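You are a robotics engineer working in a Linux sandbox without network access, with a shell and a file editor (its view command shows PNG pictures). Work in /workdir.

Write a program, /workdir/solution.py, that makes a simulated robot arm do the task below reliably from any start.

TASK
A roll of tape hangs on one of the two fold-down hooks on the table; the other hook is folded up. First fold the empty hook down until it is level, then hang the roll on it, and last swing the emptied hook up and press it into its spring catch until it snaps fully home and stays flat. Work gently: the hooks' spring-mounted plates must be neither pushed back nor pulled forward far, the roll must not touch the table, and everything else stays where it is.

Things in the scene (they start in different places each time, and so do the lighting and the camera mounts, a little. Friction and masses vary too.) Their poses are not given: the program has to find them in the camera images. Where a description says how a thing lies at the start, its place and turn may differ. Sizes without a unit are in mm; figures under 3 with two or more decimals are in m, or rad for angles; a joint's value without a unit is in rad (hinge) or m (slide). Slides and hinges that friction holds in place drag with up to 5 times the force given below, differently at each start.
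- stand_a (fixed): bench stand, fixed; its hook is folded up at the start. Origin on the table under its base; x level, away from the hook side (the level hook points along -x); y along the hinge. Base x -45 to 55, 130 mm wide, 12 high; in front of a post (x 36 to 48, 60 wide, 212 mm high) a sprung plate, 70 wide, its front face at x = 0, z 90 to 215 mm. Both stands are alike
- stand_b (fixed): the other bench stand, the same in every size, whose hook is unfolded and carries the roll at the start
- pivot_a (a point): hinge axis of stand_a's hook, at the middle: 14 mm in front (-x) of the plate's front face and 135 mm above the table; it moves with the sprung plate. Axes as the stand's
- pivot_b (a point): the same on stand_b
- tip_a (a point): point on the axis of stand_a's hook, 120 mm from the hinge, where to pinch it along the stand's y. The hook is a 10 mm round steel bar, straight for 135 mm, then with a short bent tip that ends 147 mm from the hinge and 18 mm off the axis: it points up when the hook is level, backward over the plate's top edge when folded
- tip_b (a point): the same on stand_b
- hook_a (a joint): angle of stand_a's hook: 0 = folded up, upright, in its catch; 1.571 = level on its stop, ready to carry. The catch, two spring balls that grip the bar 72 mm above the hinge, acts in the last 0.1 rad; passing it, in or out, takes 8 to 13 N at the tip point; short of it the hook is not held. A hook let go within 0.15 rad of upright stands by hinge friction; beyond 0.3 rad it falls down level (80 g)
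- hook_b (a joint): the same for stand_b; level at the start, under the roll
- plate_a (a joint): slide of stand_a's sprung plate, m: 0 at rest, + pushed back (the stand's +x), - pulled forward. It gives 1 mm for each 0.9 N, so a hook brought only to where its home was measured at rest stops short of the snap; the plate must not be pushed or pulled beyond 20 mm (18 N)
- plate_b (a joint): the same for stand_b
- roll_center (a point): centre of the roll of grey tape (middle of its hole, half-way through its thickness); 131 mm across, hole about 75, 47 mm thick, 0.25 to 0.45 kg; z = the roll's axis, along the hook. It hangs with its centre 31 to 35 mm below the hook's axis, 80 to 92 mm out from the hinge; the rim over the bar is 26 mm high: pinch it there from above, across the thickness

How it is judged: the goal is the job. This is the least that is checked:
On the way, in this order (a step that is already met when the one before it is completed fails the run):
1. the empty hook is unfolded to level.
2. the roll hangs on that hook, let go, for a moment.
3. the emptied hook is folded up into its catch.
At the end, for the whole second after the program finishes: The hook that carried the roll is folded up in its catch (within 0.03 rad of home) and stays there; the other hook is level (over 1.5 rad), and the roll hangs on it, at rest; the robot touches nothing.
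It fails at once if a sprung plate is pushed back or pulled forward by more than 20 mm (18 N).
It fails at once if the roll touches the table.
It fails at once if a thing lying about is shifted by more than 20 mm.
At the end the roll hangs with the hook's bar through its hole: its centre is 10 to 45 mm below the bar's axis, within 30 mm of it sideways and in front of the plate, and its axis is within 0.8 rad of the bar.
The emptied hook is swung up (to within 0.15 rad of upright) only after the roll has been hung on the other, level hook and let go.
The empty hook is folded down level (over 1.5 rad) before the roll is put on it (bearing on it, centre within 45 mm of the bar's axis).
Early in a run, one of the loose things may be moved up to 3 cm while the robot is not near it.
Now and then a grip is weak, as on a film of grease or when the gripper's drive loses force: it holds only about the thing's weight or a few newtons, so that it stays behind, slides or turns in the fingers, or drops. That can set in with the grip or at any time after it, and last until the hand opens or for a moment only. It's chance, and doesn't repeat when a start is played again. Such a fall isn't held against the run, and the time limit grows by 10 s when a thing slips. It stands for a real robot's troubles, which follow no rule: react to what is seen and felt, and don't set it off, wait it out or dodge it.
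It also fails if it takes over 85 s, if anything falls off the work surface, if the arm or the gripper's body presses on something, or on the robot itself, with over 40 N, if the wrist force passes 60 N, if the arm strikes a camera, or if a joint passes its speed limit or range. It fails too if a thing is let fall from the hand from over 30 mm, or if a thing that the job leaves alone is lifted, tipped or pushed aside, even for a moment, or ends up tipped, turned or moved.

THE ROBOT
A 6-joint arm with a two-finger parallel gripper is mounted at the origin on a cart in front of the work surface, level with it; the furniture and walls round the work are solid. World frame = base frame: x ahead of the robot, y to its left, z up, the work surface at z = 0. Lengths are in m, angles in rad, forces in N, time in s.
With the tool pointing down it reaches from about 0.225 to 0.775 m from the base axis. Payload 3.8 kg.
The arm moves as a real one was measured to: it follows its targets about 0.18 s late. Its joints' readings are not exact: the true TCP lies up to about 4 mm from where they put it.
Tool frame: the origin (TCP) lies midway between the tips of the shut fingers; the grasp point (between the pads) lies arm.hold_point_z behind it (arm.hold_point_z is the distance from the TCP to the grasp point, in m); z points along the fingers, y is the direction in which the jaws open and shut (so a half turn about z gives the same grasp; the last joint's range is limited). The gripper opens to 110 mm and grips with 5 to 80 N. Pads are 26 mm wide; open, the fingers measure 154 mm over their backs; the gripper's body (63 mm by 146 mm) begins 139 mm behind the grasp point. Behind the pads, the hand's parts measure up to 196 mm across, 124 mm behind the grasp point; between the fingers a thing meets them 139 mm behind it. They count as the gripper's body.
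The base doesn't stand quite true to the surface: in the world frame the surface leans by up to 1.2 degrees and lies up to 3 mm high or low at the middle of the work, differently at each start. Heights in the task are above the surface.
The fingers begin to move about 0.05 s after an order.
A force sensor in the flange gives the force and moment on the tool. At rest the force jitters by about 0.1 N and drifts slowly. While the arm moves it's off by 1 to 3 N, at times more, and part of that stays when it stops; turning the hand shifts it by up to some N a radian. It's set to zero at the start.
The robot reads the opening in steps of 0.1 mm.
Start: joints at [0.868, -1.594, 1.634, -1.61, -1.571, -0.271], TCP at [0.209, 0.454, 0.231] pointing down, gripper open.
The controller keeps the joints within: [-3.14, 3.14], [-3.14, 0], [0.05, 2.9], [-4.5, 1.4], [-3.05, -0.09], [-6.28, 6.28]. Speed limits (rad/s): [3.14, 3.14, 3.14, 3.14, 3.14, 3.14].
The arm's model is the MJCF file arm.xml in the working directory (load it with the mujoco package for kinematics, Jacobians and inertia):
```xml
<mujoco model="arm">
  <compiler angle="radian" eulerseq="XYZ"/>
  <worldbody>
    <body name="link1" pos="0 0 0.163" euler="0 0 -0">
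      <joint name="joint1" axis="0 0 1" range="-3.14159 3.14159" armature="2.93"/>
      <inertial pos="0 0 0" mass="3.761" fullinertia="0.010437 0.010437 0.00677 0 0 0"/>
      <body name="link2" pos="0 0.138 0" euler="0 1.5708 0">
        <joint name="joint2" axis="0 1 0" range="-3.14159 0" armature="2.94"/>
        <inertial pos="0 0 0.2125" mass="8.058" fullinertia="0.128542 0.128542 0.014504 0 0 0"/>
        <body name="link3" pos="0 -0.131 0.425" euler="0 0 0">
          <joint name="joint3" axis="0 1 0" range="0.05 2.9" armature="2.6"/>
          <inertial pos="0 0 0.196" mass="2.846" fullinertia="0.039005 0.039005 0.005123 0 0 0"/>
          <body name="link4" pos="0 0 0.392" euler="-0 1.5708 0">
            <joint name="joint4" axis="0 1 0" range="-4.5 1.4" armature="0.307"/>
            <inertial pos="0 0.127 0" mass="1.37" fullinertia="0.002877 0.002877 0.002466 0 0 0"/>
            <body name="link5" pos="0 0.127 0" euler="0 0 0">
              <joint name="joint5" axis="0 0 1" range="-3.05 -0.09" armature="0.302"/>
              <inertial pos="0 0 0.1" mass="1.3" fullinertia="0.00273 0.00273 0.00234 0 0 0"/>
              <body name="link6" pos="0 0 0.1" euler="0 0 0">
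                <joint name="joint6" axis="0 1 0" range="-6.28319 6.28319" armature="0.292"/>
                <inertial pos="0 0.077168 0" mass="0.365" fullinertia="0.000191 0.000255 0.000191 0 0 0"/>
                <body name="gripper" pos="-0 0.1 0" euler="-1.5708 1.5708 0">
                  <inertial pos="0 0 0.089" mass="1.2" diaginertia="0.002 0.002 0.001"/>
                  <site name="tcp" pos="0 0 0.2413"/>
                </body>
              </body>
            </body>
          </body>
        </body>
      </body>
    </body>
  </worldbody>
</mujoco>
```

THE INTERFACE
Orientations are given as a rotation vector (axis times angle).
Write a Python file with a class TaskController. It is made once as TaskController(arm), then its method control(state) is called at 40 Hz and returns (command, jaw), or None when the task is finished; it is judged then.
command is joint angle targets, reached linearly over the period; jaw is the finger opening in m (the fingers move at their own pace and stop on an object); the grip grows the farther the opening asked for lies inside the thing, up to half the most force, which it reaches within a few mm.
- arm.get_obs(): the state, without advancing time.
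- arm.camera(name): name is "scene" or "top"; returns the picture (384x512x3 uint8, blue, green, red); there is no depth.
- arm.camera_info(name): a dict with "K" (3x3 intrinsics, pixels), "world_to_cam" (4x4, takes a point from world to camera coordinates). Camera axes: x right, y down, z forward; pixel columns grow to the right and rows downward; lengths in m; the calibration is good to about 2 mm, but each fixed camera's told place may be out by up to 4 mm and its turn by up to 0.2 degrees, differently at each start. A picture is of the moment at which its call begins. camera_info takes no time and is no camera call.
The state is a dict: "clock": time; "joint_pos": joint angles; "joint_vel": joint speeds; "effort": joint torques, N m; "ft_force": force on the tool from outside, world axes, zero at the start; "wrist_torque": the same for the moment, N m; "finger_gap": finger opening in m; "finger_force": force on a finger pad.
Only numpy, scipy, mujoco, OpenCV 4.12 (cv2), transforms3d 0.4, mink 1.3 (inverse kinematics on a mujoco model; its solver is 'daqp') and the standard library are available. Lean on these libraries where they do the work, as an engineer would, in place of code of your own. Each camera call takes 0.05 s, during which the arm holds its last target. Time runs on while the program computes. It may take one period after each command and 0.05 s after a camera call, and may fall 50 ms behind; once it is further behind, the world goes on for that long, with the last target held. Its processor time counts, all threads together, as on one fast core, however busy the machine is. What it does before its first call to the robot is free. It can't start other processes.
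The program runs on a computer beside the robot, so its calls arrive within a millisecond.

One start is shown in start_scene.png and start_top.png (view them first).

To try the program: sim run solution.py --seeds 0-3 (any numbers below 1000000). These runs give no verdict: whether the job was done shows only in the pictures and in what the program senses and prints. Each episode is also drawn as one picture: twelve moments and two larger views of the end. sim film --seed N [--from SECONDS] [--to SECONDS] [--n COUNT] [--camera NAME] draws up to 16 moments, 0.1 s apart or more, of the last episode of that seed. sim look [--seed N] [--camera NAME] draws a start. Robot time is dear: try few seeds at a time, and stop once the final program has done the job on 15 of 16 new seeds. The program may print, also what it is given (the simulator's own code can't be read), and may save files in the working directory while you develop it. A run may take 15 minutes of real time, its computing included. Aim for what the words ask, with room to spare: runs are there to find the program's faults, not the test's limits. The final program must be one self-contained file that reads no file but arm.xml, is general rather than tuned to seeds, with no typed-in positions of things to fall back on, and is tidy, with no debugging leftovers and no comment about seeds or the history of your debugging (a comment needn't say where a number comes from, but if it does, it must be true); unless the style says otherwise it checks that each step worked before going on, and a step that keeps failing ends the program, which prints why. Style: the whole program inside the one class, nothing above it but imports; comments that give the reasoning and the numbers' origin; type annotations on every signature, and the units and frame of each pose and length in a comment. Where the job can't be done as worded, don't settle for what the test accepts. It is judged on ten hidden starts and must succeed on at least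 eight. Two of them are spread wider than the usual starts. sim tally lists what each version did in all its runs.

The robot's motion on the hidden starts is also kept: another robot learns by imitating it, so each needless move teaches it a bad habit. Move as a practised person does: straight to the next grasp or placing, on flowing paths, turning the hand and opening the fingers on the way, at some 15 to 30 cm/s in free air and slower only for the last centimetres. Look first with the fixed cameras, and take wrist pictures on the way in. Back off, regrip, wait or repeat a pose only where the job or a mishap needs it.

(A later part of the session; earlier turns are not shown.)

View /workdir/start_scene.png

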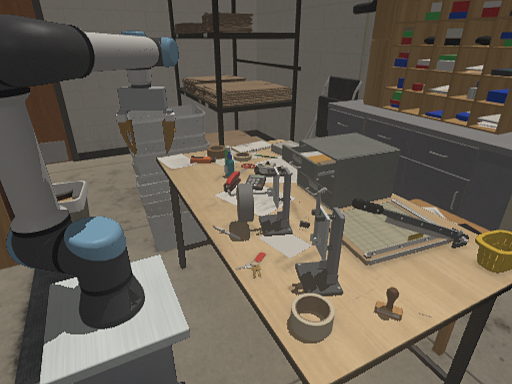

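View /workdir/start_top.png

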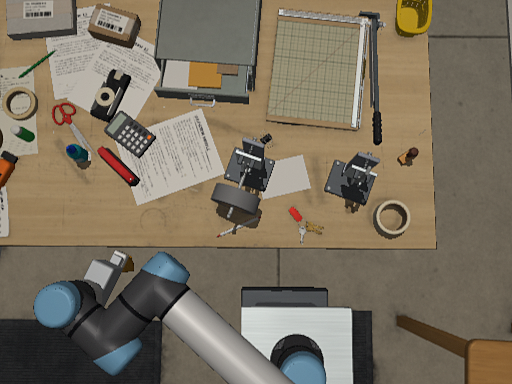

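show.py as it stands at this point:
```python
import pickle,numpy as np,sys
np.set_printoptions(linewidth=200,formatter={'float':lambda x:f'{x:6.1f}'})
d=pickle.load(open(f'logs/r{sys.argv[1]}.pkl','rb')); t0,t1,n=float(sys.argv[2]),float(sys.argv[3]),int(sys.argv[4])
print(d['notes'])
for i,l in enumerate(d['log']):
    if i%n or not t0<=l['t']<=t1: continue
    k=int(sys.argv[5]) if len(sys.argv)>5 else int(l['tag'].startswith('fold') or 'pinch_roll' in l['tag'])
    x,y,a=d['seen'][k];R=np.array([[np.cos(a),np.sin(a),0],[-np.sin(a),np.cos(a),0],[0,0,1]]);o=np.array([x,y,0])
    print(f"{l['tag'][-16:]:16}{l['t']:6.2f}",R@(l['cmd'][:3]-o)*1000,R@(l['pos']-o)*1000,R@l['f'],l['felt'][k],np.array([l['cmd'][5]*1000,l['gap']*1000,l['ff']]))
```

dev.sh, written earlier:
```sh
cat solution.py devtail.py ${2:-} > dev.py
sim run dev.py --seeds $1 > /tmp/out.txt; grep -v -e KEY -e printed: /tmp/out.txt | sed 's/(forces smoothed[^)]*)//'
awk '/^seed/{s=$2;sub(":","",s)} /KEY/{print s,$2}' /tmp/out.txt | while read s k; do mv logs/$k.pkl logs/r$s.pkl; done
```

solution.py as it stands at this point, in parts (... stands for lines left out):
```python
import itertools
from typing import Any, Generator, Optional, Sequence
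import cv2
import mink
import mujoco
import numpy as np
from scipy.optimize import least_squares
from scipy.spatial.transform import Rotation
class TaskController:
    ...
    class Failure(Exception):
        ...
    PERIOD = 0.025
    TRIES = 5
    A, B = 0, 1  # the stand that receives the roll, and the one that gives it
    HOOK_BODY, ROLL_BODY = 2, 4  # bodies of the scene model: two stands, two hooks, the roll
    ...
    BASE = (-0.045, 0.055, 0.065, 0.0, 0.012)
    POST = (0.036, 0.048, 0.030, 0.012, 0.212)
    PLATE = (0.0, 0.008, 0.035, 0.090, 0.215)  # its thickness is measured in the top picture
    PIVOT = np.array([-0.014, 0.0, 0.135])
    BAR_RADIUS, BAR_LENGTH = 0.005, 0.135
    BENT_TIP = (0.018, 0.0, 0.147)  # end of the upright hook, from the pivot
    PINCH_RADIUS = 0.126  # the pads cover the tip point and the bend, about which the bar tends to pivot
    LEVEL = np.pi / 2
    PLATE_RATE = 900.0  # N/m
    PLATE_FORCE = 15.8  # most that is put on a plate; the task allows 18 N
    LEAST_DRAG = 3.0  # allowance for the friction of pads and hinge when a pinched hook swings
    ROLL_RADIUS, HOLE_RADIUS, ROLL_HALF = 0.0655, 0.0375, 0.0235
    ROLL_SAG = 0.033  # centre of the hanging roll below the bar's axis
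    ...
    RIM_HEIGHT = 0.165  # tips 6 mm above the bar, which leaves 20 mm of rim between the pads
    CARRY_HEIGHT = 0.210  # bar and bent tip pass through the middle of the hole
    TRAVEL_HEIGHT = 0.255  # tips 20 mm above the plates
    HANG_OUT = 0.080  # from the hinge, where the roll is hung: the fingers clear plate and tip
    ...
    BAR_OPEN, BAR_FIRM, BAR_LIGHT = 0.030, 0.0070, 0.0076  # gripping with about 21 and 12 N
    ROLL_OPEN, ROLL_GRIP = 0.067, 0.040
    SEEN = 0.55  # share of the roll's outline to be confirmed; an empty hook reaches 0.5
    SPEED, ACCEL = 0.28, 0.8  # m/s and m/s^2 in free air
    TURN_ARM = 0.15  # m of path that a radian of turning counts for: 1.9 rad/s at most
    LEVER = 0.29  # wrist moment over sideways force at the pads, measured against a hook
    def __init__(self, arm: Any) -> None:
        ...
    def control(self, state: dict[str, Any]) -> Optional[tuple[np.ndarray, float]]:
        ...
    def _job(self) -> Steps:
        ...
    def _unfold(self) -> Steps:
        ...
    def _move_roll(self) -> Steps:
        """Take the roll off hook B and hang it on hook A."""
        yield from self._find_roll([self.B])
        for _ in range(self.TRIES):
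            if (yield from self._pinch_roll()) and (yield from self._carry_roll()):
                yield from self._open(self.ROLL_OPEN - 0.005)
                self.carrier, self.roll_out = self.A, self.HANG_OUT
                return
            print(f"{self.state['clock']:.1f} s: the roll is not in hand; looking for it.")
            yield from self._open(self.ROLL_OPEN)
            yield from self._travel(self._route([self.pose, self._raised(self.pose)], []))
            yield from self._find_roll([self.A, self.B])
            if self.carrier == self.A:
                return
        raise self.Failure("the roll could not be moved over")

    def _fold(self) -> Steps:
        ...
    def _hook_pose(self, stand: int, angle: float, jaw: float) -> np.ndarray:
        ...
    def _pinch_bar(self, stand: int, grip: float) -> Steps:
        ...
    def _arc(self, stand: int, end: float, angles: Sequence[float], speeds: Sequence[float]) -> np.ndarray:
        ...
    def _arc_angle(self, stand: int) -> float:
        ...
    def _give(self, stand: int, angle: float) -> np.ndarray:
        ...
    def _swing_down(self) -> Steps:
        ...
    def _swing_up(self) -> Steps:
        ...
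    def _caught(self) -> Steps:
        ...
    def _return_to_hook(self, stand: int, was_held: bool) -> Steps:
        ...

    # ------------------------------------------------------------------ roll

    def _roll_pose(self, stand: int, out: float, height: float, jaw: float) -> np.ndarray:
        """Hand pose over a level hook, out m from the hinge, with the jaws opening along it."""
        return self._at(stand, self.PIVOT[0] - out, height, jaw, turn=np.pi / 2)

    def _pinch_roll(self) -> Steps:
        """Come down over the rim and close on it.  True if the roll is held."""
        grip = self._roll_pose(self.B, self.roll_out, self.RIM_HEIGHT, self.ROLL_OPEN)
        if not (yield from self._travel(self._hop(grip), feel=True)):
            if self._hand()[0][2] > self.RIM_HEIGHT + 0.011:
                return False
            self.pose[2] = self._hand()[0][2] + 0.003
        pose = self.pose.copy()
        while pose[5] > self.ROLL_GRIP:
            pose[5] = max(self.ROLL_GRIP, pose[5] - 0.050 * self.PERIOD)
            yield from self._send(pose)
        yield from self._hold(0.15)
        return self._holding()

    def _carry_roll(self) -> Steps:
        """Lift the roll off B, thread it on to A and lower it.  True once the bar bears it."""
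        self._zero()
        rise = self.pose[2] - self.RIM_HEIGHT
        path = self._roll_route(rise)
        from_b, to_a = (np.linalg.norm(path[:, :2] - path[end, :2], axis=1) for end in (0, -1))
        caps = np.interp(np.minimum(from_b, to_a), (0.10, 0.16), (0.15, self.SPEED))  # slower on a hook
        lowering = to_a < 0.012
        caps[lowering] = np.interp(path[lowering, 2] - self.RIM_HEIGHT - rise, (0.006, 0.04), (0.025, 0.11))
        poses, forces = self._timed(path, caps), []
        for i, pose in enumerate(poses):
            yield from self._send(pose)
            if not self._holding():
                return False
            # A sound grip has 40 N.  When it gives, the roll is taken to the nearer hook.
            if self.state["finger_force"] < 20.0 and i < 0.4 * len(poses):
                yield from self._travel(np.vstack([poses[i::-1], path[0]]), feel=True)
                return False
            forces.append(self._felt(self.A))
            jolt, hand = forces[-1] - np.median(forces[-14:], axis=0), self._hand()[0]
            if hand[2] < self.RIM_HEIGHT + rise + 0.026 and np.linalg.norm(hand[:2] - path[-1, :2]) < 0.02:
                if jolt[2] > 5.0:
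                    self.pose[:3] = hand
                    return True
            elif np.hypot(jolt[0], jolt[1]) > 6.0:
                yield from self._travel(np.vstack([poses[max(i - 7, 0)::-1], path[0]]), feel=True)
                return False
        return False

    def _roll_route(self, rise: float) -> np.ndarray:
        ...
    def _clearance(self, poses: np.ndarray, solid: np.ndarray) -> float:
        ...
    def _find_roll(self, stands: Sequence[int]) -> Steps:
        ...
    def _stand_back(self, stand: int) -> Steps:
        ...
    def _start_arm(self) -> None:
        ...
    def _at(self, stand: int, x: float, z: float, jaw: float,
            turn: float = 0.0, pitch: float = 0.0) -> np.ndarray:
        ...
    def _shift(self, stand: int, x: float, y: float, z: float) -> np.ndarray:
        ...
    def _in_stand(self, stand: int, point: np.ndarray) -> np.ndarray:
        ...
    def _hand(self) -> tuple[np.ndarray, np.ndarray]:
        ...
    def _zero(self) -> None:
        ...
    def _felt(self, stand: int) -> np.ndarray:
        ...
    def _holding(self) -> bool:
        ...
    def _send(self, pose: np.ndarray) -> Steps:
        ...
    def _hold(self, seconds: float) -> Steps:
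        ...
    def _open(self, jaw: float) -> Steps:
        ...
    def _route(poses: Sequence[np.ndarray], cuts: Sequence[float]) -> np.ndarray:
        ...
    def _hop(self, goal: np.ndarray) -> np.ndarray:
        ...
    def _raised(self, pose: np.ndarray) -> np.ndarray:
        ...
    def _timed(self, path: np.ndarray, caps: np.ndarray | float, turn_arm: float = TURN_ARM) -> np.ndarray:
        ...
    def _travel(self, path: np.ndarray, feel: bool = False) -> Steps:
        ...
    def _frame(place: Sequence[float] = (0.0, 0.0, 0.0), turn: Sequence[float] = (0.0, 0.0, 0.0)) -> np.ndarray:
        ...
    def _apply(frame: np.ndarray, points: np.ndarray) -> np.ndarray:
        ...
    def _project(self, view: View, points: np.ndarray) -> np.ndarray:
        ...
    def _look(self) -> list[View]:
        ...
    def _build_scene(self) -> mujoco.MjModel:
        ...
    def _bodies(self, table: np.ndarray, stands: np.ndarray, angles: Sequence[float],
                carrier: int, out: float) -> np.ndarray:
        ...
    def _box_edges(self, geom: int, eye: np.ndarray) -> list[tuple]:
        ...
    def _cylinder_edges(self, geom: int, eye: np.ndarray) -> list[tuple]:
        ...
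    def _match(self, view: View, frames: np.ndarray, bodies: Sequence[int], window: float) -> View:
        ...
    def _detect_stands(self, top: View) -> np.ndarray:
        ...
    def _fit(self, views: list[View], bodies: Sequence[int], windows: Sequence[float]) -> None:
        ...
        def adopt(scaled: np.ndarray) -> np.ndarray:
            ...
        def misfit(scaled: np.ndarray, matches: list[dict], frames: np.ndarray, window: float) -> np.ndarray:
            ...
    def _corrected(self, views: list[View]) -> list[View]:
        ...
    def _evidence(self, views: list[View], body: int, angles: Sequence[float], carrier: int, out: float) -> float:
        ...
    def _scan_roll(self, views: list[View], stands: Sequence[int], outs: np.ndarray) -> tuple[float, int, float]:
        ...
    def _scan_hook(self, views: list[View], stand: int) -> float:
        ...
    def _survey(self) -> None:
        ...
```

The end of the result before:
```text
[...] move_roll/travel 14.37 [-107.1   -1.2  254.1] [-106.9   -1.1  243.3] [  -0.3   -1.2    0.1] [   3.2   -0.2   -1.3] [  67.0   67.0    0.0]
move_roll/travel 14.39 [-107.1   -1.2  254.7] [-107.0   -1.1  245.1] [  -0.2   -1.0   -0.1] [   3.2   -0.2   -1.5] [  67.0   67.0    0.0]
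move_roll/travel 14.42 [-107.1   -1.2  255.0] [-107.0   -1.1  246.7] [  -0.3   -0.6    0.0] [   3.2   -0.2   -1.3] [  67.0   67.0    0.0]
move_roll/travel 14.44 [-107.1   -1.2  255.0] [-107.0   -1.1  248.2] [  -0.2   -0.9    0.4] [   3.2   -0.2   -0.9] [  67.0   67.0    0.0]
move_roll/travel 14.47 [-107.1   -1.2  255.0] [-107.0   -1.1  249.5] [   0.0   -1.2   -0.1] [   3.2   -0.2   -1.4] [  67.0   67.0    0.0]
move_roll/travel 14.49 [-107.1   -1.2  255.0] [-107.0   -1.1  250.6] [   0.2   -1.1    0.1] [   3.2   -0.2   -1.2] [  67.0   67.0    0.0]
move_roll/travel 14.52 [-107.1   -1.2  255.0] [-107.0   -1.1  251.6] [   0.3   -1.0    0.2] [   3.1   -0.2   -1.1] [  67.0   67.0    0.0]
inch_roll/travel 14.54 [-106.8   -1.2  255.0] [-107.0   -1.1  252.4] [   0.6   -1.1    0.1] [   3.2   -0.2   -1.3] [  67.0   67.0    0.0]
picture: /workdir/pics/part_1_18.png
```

```bash
cd /workdir; python - <<'E'
import pickle,numpy as np
for s in (14,15,16,196,19,18):
    L=[l for l in pickle.load(open(f'/workdir/logs/r{s}.pkl','rb'))['log'] if l['tag'].endswith('carry_roll')]
    t=np.array([l['t'] for l in L]); L=L[np.r_[0,np.flatnonzero(np.diff(t)>.5)+1][-1]:]
    print(s,len(L),round(min(l['ff'] for l in L),1),round(min(l['gap'] for l in L)*1000,1))
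s=open('solution.py').read()
def rep(a,b):
    global s
    assert s.count(a)==1,(s.count(a),a)
    s=s.replace(a,b)
rep('''            print(f"{self.state['clock']:.1f} s: the roll is not in hand; looking for it.")
            yield from self._open(self.ROLL_OPEN)
            yield from self._travel(self._route([self.pose, self._raised(self.pose)], []))
            yield from self._find_roll([self.A, self.B])
            if self.carrier == self.A:
                return
''','''            print(f"{self.state['clock']:.1f} s: no sound grip on the roll; taking it again.")
            put_back = self._holding() and self._at_rim()
            yield from self._open(self.ROLL_OPEN)
            if not put_back:
                yield from self._travel(self._route([self.pose, self._raised(self.pose)], []))
                yield from self._find_roll([self.A, self.B])
                if self.carrier == self.A:
                    return
''')
rep('''    def _pinch_roll(self)''','''    def _at_rim(self) -> bool:
        """Are the fingers down at the rim of the roll on hook B, where it was last seen?"""
        miss = self._hand()[0] - self._roll_pose(self.B, self.roll_out, self.RIM_HEIGHT, 0.0)[:3]
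        return bool(np.hypot(miss[0], miss[1]) < 0.005 and miss[2] < 0.020)

    def _pinch_roll(self)''')
rep('''        if not (yield from self._travel(self._hop(grip), feel=True)):
''','''        path = self._route([self.pose, grip], []) if self._at_rim() else self._hop(grip)
        if not (yield from self._travel(path, feel=True)):
''')
rep("poses, forces = self._timed(path, caps), []","poses, forces, grips = self._timed(path, caps), [], []")
rep('''            # Go back to B after a knock, or if the grip has lost half its force while B is nearer.
''','''            # Go back to B after a knock, or if the grip weakens while B is the nearer hook: a sound
            # one stays at 40 N, and the opening shrinks when the pads run off the rim.
            grips.append(self.state["finger_force"])
            weak = max(grips[-3:]) < 33.0 or self.state["finger_gap"] < 2 * self.ROLL_HALF - 0.004
''')
rep('''(self.state["finger_force"] < 20.0 and i < 0.4 * len(poses))''','''(weak and i < 0.4 * len(poses))''')
open('solution.py','w').write(s)
E
sed "s/    RULES=.*/    RULES=[('carry_roll',0,0.0460),('carry_roll',22,0.0458,0)]/" inj1.py > inj4.py; bash dev.sh 20 inj4.py; python summ.py 20; python endcheck.py 20; python show.py 20 9.5 15.5 4 1 | cut -c1-170
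```

```text
14 180 40.0 44.7
15 161 40.0 44.7
16 173 40.0 44.8
196 210 40.0 44.7
19 155 40.0 44.3
18 176 40.0 44.4
seed 20: ran (25.92 s, 0.55 s of it while the program computed)
  peaks : {'wrist_N': 12.83, 'joint_speed': 0.59}
    inject carry_roll 10.0
    10.2 s: no sound grip on the roll; taking it again.
    inject carry_roll 11.6
    12.6 s: no sound grip on the roll; taking it again.
    Done at 24.2 s.
seed 20 drawn, picture: /workdir/pics/film_58_20.png
1 run
20: T=24.2 off[] pull 4.7 at -6.8 lat 2.7 stopz 131.2 | pickz 165.0 hor 5.4 putz 165.8 | drag 3.3 ff 11 push 10.5 umax 17.5 home 9.8 tug 4.9 []
20 roll ev 0.43 out 81 sideways mm [-0.22 -0.28 -0.33 -0.24] hookB 0.17 (0.59)
[]
_roll/pinch_roll  9.55 [-101.1    2.6  165.0] [-101.2    2.6  165.9] [  -3.7   -1.8    0.3] [  -0.7    0.2    0.1] [  58.2   65.2    0.0]
_roll/pinch_roll  9.65 [-101.1    2.6  165.0] [-101.1    2.6  165.3] [  -4.5   -1.4    0.2] [  -0.6    0.2    0.1] [  51.2   58.9    0.0]
_roll/pinch_roll  9.75 [-101.1    2.6  165.0] [-101.1    2.6  165.1] [  -4.3   -1.5    0.4] [  -0.7    0.2    0.2] [  44.2   52.1    0.0]
/pinch_roll/hold  9.85 [-101.1    2.6  165.0] [-101.1    2.6  165.0] [  -3.8   -1.0    0.7] [  -0.6    0.6    0.6] [  40.0   45.2   21.6]
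/pinch_roll/hold  9.95 [-101.1    2.6  165.0] [-101.1    2.6  165.0] [  -4.0   -1.4    0.5] [  -0.5    0.6    0.3] [  40.0   44.7   40.0]
_roll/carry_roll 10.05 [-101.1    2.6  167.3] [-101.1    2.6  165.0] [  -3.7   -0.9    0.7] [   0.0   -0.1   -0.4] [  40.0   44.7   40.0]
arry_roll/travel 10.15 [-101.1    2.6  165.0] [-101.3    2.6  165.6] [  -4.6   -1.0   -3.7] [  -0.2   -0.4   -4.8] [  40.0   46.0    9.1]
e_roll/open/hold 10.25 [-101.1    2.6  165.0] [-101.1    2.6  166.5] [  -4.3   -1.4   -2.8] [  -0.0   -0.4   -3.9] [  67.0   46.2    8.0]
e_roll/open/hold 10.35 [-101.1    2.6  165.0] [-101.2    2.6  165.6] [  -4.1   -1.6    0.1] [  -0.1   -0.3   -1.0] [  67.0   55.2    0.0]
inch_roll/travel 10.45 [-101.1    2.6  165.0] [-101.1    2.6  165.2] [  -4.3   -1.3    0.3] [  -0.1   -0.4   -0.9] [  67.0   65.6    0.0]
_roll/pinch_roll 10.55 [-101.1    2.6  165.0] [-101.1    2.6  165.1] [  -4.2   -1.4    0.2] [  -0.1   -0.3   -1.0] [  63.5   66.9    0.0]
_roll/pinch_roll 10.65 [-101.1    2.6  165.0] [-101.1    2.6  165.0] [  -4.3   -1.4    0.3] [  -0.1   -0.3   -0.9] [  56.5   63.7    0.0]
_roll/pinch_roll 10.75 [-101.1    2.6  165.0] [-101.1    2.6  165.0] [  -4.2   -1.1    0.1] [  -0.1   -0.4   -1.1] [  49.5   57.3    0.0]
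_roll/pinch_roll 10.85 [-101.1    2.6  165.0] [-101.1    2.6  165.0] [  -4.1   -1.5    0.1] [  -0.2   -0.3   -1.0] [  42.5   50.3    0.0]
/pinch_roll/hold 10.95 [-101.1    2.6  165.0] [-101.1    2.6  165.0] [  -4.3   -1.4    0.5] [  -0.3   -0.3   -0.6] [  40.0   44.7   40.0]
/pinch_roll/hold 11.05 [-101.1    2.6  165.0] [-101.1    2.6  165.0] [  -4.4   -1.1    0.4] [  -0.4   -0.3   -0.7] [  40.0   44.7   40.0]
_roll/carry_roll 11.15 [-101.1    2.6  169.0] [-101.1    2.6  165.0] [  -4.3   -1.6   -0.3] [   0.1   -0.1   -0.6] [  40.0   44.7   40.0]
_roll/carry_roll 11.25 [-101.1    2.6  180.9] [-101.4    2.6  166.1] [  -4.6   -1.1   -3.5] [   0.2   -0.1   -3.8] [  40.0   44.7   40.0]
_roll/carry_roll 11.35 [-102.0    2.6  195.8] [-101.5    2.6  172.1] [  -4.2   -1.4   -4.2] [   0.3   -0.1   -4.5] [  40.0   44.7   40.0]
_roll/carry_roll 11.45 [-108.1    2.6  205.8] [-101.5    2.6  183.2] [  -3.2   -1.9   -3.7] [   0.7   -0.1   -4.1] [  40.0   44.7   40.0]
_roll/carry_roll 11.55 [-120.5    2.6  209.9] [-103.9    2.5  195.2] [  -3.2   -2.6   -2.6] [   1.0   -0.1   -2.9] [  40.0   44.7   40.0]
_roll/carry_roll 11.65 [-135.5    2.6  210.0] [-111.2    2.5  203.7] [  -3.0   -0.9   -1.8] [   1.0   -0.2   -2.2] [  40.0   44.7   40.0]
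arry_roll/travel 11.75 [-119.6    2.6  209.8] [-123.0    2.5  207.8] [  -3.4   -0.9   -2.5] [   0.6   -0.1   -2.8] [  40.0   45.9   11.8]
arry_roll/travel 11.85 [-114.3    2.6  208.8] [-130.9    2.8  209.3] [  -7.0   -0.7   -3.5] [  -1.9    0.1   -3.8] [  40.0   46.0    9.9]
arry_roll/travel 11.95 [-105.1    2.6  202.7] [-122.8    2.6  209.5] [  -5.4   -0.8   -2.4] [   0.1   -0.2   -2.7] [  40.0   46.0    9.7]
arry_roll/travel 12.05 [-101.3    2.6  191.1] [-113.7    2.6  206.8] [  -4.6   -1.7   -1.5] [   0.6   -0.1   -1.8] [  40.0   46.0    9.7]
arry_roll/travel 12.15 [-101.1    2.6  180.9] [-106.5    2.6  199.7] [  -3.3   -1.5   -2.9] [   0.9   -0.1   -3.2] [  40.0   46.0    9.7]
arry_roll/travel 12.25 [-101.1    2.6  173.3] [-103.1    2.6  190.0] [  -3.2   -1.4   -2.3] [   0.6   -0.1   -2.6] [  40.0   46.0    9.7]
arry_roll/travel 12.35 [-101.1    2.6  167.7] [-101.9    2.6  180.9] [  -4.0   -2.4   -2.6] [   0.4   -0.1   -3.0] [  40.0   46.0    9.7]
arry_roll/travel 12.45 [-101.1    2.6  165.0] [-101.5    2.6  173.6] [  -4.8   -1.5   -3.5] [   0.3   -0.0   -3.8] [  40.0   46.0    9.7]
arry_roll/travel 12.55 [-101.1    2.6  165.0] [-101.4    2.6  168.4] [  -4.4   -1.6   -3.3] [   0.3   -0.0   -3.6] [  40.0   46.0    9.7]
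e_roll/open/hold 12.65 [-101.1    2.6  165.0] [-101.4    2.6  166.0] [  -4.3   -1.8   -0.2] [   0.3   -0.1   -0.5] [  67.0   49.0    0.0]
inch_roll/travel 12.75 [-101.1    2.6  165.0] [-101.2    2.6  165.4] [  -4.4   -1.5    0.1] [   0.2   -0.1   -0.2] [  67.0   64.5    0.0]
_roll/pinch_roll 12.85 [-101.1    2.6  165.0] [-101.1    2.6  165.1] [  -4.6   -1.3   -0.1] [   0.2   -0.0   -0.4] [  65.2   66.7    0.0]
_roll/pinch_roll 12.95 [-101.1    2.6  165.0] [-101.1    2.6  165.0] [  -4.2   -1.3    0.6] [   0.2    0.0    0.3] [  58.2   65.1    0.0]
_roll/pinch_roll 13.05 [-101.1    2.6  165.0] [-101.1    2.6  165.0] [  -4.4   -1.3    0.5] [   0.3   -0.1    0.1] [  51.2   58.9    0.0]
_roll/pinch_roll 13.15 [-101.1    2.6  165.0] [-101.1    2.6  165.0] [  -4.2   -1.5    0.2] [   0.2   -0.0   -0.1] [  44.2   52.1    0.0]
/pinch_roll/hold 13.25 [-101.1    2.6  165.0] [-101.1    2.6  165.0] [  -4.5   -1.4    0.7] [   0.3   -0.0    0.4] [  40.0   45.2   21.7]
/pinch_roll/hold 13.35 [-101.1    2.6  165.0] [-101.1    2.6  165.0] [  -4.9   -1.3    0.6] [  -0.2    0.0    0.3] [  40.0   44.7   40.0]
_roll/carry_roll 13.45 [-101.1    2.6  167.3] [-101.1    2.6  165.0] [  -4.8   -1.3    0.6] [   0.0    0.0    0.0] [  40.0   44.7   40.0]
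_roll/carry_roll 13.55 [-101.1    2.6  177.3] [-101.3    2.6  165.6] [  -4.3   -1.1   -3.5] [   0.5   -0.1   -4.1] [  40.0   44.7   40.0]
_roll/carry_roll 13.65 [-101.3    2.6  192.2] [-101.5    2.6  170.0] [  -4.2   -1.2   -4.4] [   0.5   -0.1   -5.0] [  40.0   44.7   40.0]
_roll/carry_roll 13.75 [-106.1    2.6  203.9] [-101.4    2.6  180.2] [  -4.0   -1.5   -3.5] [   0.8   -0.1   -4.0] [  40.0   44.7   40.0]
_roll/carry_roll 13.85 [-116.8    2.6  209.5] [-102.9    2.5  192.4] [  -3.3   -0.8   -4.1] [   1.1   -0.2   -4.6] [  40.0   44.7   40.0]
_roll/carry_roll 13.95 [-131.8    2.6  210.0] [-108.8    2.5  202.0] [  -3.1   -0.9   -2.9] [   1.3   -0.0   -3.5] [  40.0   44.7   40.0]
_roll/carry_roll 14.05 [-146.8    2.6  210.0] [-119.8    2.5  207.1] [  -2.0   -1.9   -3.4] [   0.9   -0.1   -4.0] [  40.0   44.7   40.0]
_roll/carry_roll 14.15 [-161.8    2.6  210.0] [-133.4    2.5  209.0] [  -4.0   -1.1   -3.6] [   0.6   -0.0   -4.2] [  40.0   44.7   40.0]
_roll/carry_roll 14.25 [-176.8    2.6  210.0] [-147.9    2.5  209.7] [  -4.0   -1.0   -2.9] [   0.6   -0.1   -3.5] [  40.0   44.7   40.0]
_roll/carry_roll 14.35 [-191.8    2.1  210.0] [-162.8    2.5  210.0] [  -2.8   -0.7   -3.6] [   0.5   -0.1   -4.2] [  40.0   44.7   40.0]
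_roll/carry_roll 14.45 [-206.3   -1.6  210.0] [-177.8    2.4  210.1] [  -3.5   -0.9   -2.0] [   0.5    0.2   -2.5] [  40.0   44.7   40.0]
_roll/carry_roll 14.55 [-218.7  -11.0  210.0] [-192.6    0.8  210.1] [  -4.0   -0.4   -3.5] [   0.4    0.4   -4.0] [  40.0   44.7   40.0]
_roll/carry_roll 14.65 [-225.9  -26.5  210.0] [-206.5   -4.4  210.1] [  -4.5   -0.6   -3.0] [   0.1    0.6   -3.6] [  40.0   44.7   40.0]
_roll/carry_roll 14.75 [-227.3  -46.2  210.0] [-217.3  -14.7  210.1] [  -3.3    0.1   -2.9] [  -0.2    0.6   -3.5] [  40.0   44.7   40.0]
_roll/carry_roll 14.85 [-227.0  -66.4  210.0] [-223.4  -30.0  210.0] [  -5.0    0.2   -2.2] [  -0.1    0.4   -2.8] [  40.0   44.7   40.0]
_roll/carry_roll 14.95 [-226.4  -84.6  210.0] [-225.5  -48.3  210.0] [  -3.7   -0.6   -2.6] [   0.3   -0.0   -3.1] [  40.0   44.7   40.0]
_roll/carry_roll 15.05 [-221.2  -98.5  210.0] [-226.0  -67.0  209.9] [  -3.2   -0.1   -2.6] [   0.2   -0.3   -3.1] [  40.0   44.7   40.0]
_roll/carry_roll 15.15 [-210.1 -107.4  210.0] [-224.2  -83.8  209.8] [  -4.2   -0.9   -3.0] [  -0.1   -0.5   -3.5] [  40.0   44.7   40.0]
_roll/carry_roll 15.25 [-196.0 -112.5  210.0] [-218.1  -96.7  209.9] [  -3.2   -1.6   -3.7] [  -0.1   -0.6   -4.3] [  40.0   44.7   40.0]
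_roll/carry_roll 15.35 [-181.8 -117.4  210.0] [-207.6 -105.6  210.0] [  -3.0   -0.4   -2.3] [   0.2   -0.3   -2.8] [  40.0   44.7   40.0]
_roll/carry_roll 15.45 [-167.6 -122.3  210.0] [-194.8 -111.9  210.1] [  -1.9   -0.1   -2.5] [   0.4   -0.1   -3.0] [  40.0   44.7   40.0]
```

```bash
cd /workdir; python show.py 20 22 24 3 1 | cut -c1-170; python -c "
import cv2; im=cv2.imread('pics/film_58_20.png')[675:]; cv2.imwrite('/tmp/a.png',np.hstack([cv2.resize(im[130:330,180:440],None,fx=3,fy=3,interpolation=cv2.INTER_CUBIC),cv2.resize(im[130:330,830:1090],None,fx=3,fy=3,interpolation=cv2.INTER_CUBIC)])) if (np:=__import__('numpy')) else 0"
```

View /tmp/a.png

```text
[]
fold/swing_up    22.05 [ -10.1    2.6  261.9] [ -15.7    2.6  261.7] [   4.0   -2.1    3.6] [  -2.9    0.5    3.9] [   7.6    7.8   11.1]
fold/swing_up    22.12 [  -8.3    2.6  261.9] [ -13.6    2.6  261.9] [   3.3   -2.0    2.9] [  -3.8    0.4    3.2] [   7.6    7.8   11.1]
fold/swing_up    22.20 [  -6.5    2.7  261.9] [ -11.6    2.7  261.9] [   2.0   -2.6    2.8] [  -4.9    0.3    3.2] [   7.6    7.8   11.1]
fold/swing_up    22.27 [  -4.7    2.7  261.9] [  -9.8    2.7  261.9] [   1.5   -2.7    2.6] [  -6.1    0.2    3.0] [   7.6    7.8   11.1]
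fold/swing_up    22.35 [  -2.9    2.7  261.8] [  -8.1    2.7  261.9] [  -0.0   -3.1    3.0] [  -7.1    0.1    3.3] [   7.6    7.8   11.1]
fold/swing_up    22.43 [  -1.1    2.7  261.8] [  -6.3    2.7  261.9] [  -0.8   -2.9    3.7] [  -8.2    0.1    4.0] [   7.6    7.8   11.1]
fold/swing_up    22.50 [   0.7    2.7  261.7] [  -4.6    2.7  261.9] [  -1.4   -3.0    4.4] [  -9.1    0.1    4.7] [   7.6    7.8   11.1]
fold/swing_up    22.57 [   2.5    2.7  261.7] [  -2.8    2.7  261.8] [  -1.8   -2.7    5.0] [ -10.0    0.1    5.3] [   7.6    7.8   11.2]
fold/swing_up    22.65 [   4.3    2.7  261.6] [  -1.1    2.7  261.8] [  -2.9   -2.5    4.9] [ -10.5    0.1    5.2] [   7.6    7.8   11.2]
fold/swing_up    22.73 [   6.1    2.7  261.5] [   0.7    2.8  261.8] [  -2.5   -2.8    4.2] [  -9.5    0.2    4.5] [   7.6    7.8   11.2]
fold/caught      22.80 [   1.0    2.8  261.7] [   2.7    2.8  261.7] [   2.7   -3.0    2.6] [  -5.4    0.3    2.9] [   7.6    7.8   11.2]
fold/caught      22.88 [  -2.0    2.8  261.7] [   3.4    2.8  261.7] [   0.8   -3.1    4.1] [  -6.9    0.4    4.4] [   7.6    7.8   11.3]
fold/caught      22.95 [  -5.0    2.8  261.7] [   1.6    2.7  261.7] [   2.5   -2.3    2.8] [  -5.2   -0.2    3.1] [   7.6    7.8   11.2]
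fold/caught      23.02 [  -8.0    2.8  261.7] [  -0.8    2.7  261.7] [   4.4   -2.8    0.5] [  -3.0   -0.4    0.9] [   7.6    7.8   11.2]
fold/caught      23.10 [ -11.0    2.8  261.7] [  -3.4    2.7  261.7] [   6.9   -3.3   -0.6] [  -0.5   -0.5   -0.3] [   7.6    7.8   11.2]
fold/caught      23.18 [ -13.6    2.8  261.7] [  -6.2    2.7  261.8] [   9.4   -3.7   -1.5] [   2.0   -0.5   -1.2] [   7.6    7.8   11.2]
fold/caught      23.25 [ -14.0    2.8  261.7] [  -8.9    2.7  261.8] [  11.4   -3.7   -1.2] [   4.4   -0.6   -0.9] [   7.6    7.8   11.2]
fold/open/hold   23.32 [ -10.5    2.7  261.8] [ -11.1    2.6  261.9] [  12.0   -3.4   -2.7] [   5.8   -0.7   -2.3] [  30.0    7.8   11.2]
fold/open/hold   23.40 [ -10.5    2.7  261.8] [ -12.1    2.7  261.9] [   6.2   -3.0   -0.2] [  -0.5    0.0    0.1] [  30.0   17.0    0.0]
fold/travel      23.48 [ -11.5    2.7  262.6] [ -11.5    2.7  261.8] [   6.9   -2.6   -0.1] [  -0.0   -0.0    0.2] [  30.0   27.3    0.0]
fold/travel      23.55 [ -15.5    2.7  265.6] [ -11.1    2.7  261.9] [   7.1   -2.9   -0.3] [   0.1    0.0    0.1] [  30.0   29.5    0.0]
fold/travel      23.62 [ -23.2    2.7  271.3] [ -12.0    2.6  262.6] [   7.4   -2.4   -0.8] [   0.3    0.0   -0.4] [  30.0   29.9    0.0]
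fold/travel      23.70 [ -30.8    2.7  277.1] [ -15.0    2.6  264.9] [   6.8   -1.9   -0.8] [   0.4   -0.0   -0.5] [  30.0   30.0    0.0]
fold/travel      23.77 [ -36.9    2.7  281.6] [ -20.5    2.6  269.1] [   6.2   -2.6   -0.6] [   0.1    0.0   -0.3] [  30.0   30.0    0.0]
fold/travel      23.85 [ -41.8    2.7  285.3] [ -26.8    2.6  274.0] [   6.7   -3.5    0.2] [  -0.1   -0.0    0.6] [  30.0   30.0    0.0]
fold/travel      23.93 [ -45.7    2.7  288.2] [ -32.8    2.6  278.7] [   5.9   -2.8   -0.3] [  -0.2   -0.0    0.0] [  30.0   30.0    0.0]
fold/travel      24.00 [ -48.8    2.7  290.6] [ -38.2    2.7  282.7] [   6.0   -3.2   -1.0] [  -0.2   -0.0   -0.6] [  30.0   30.0    0.0]
```

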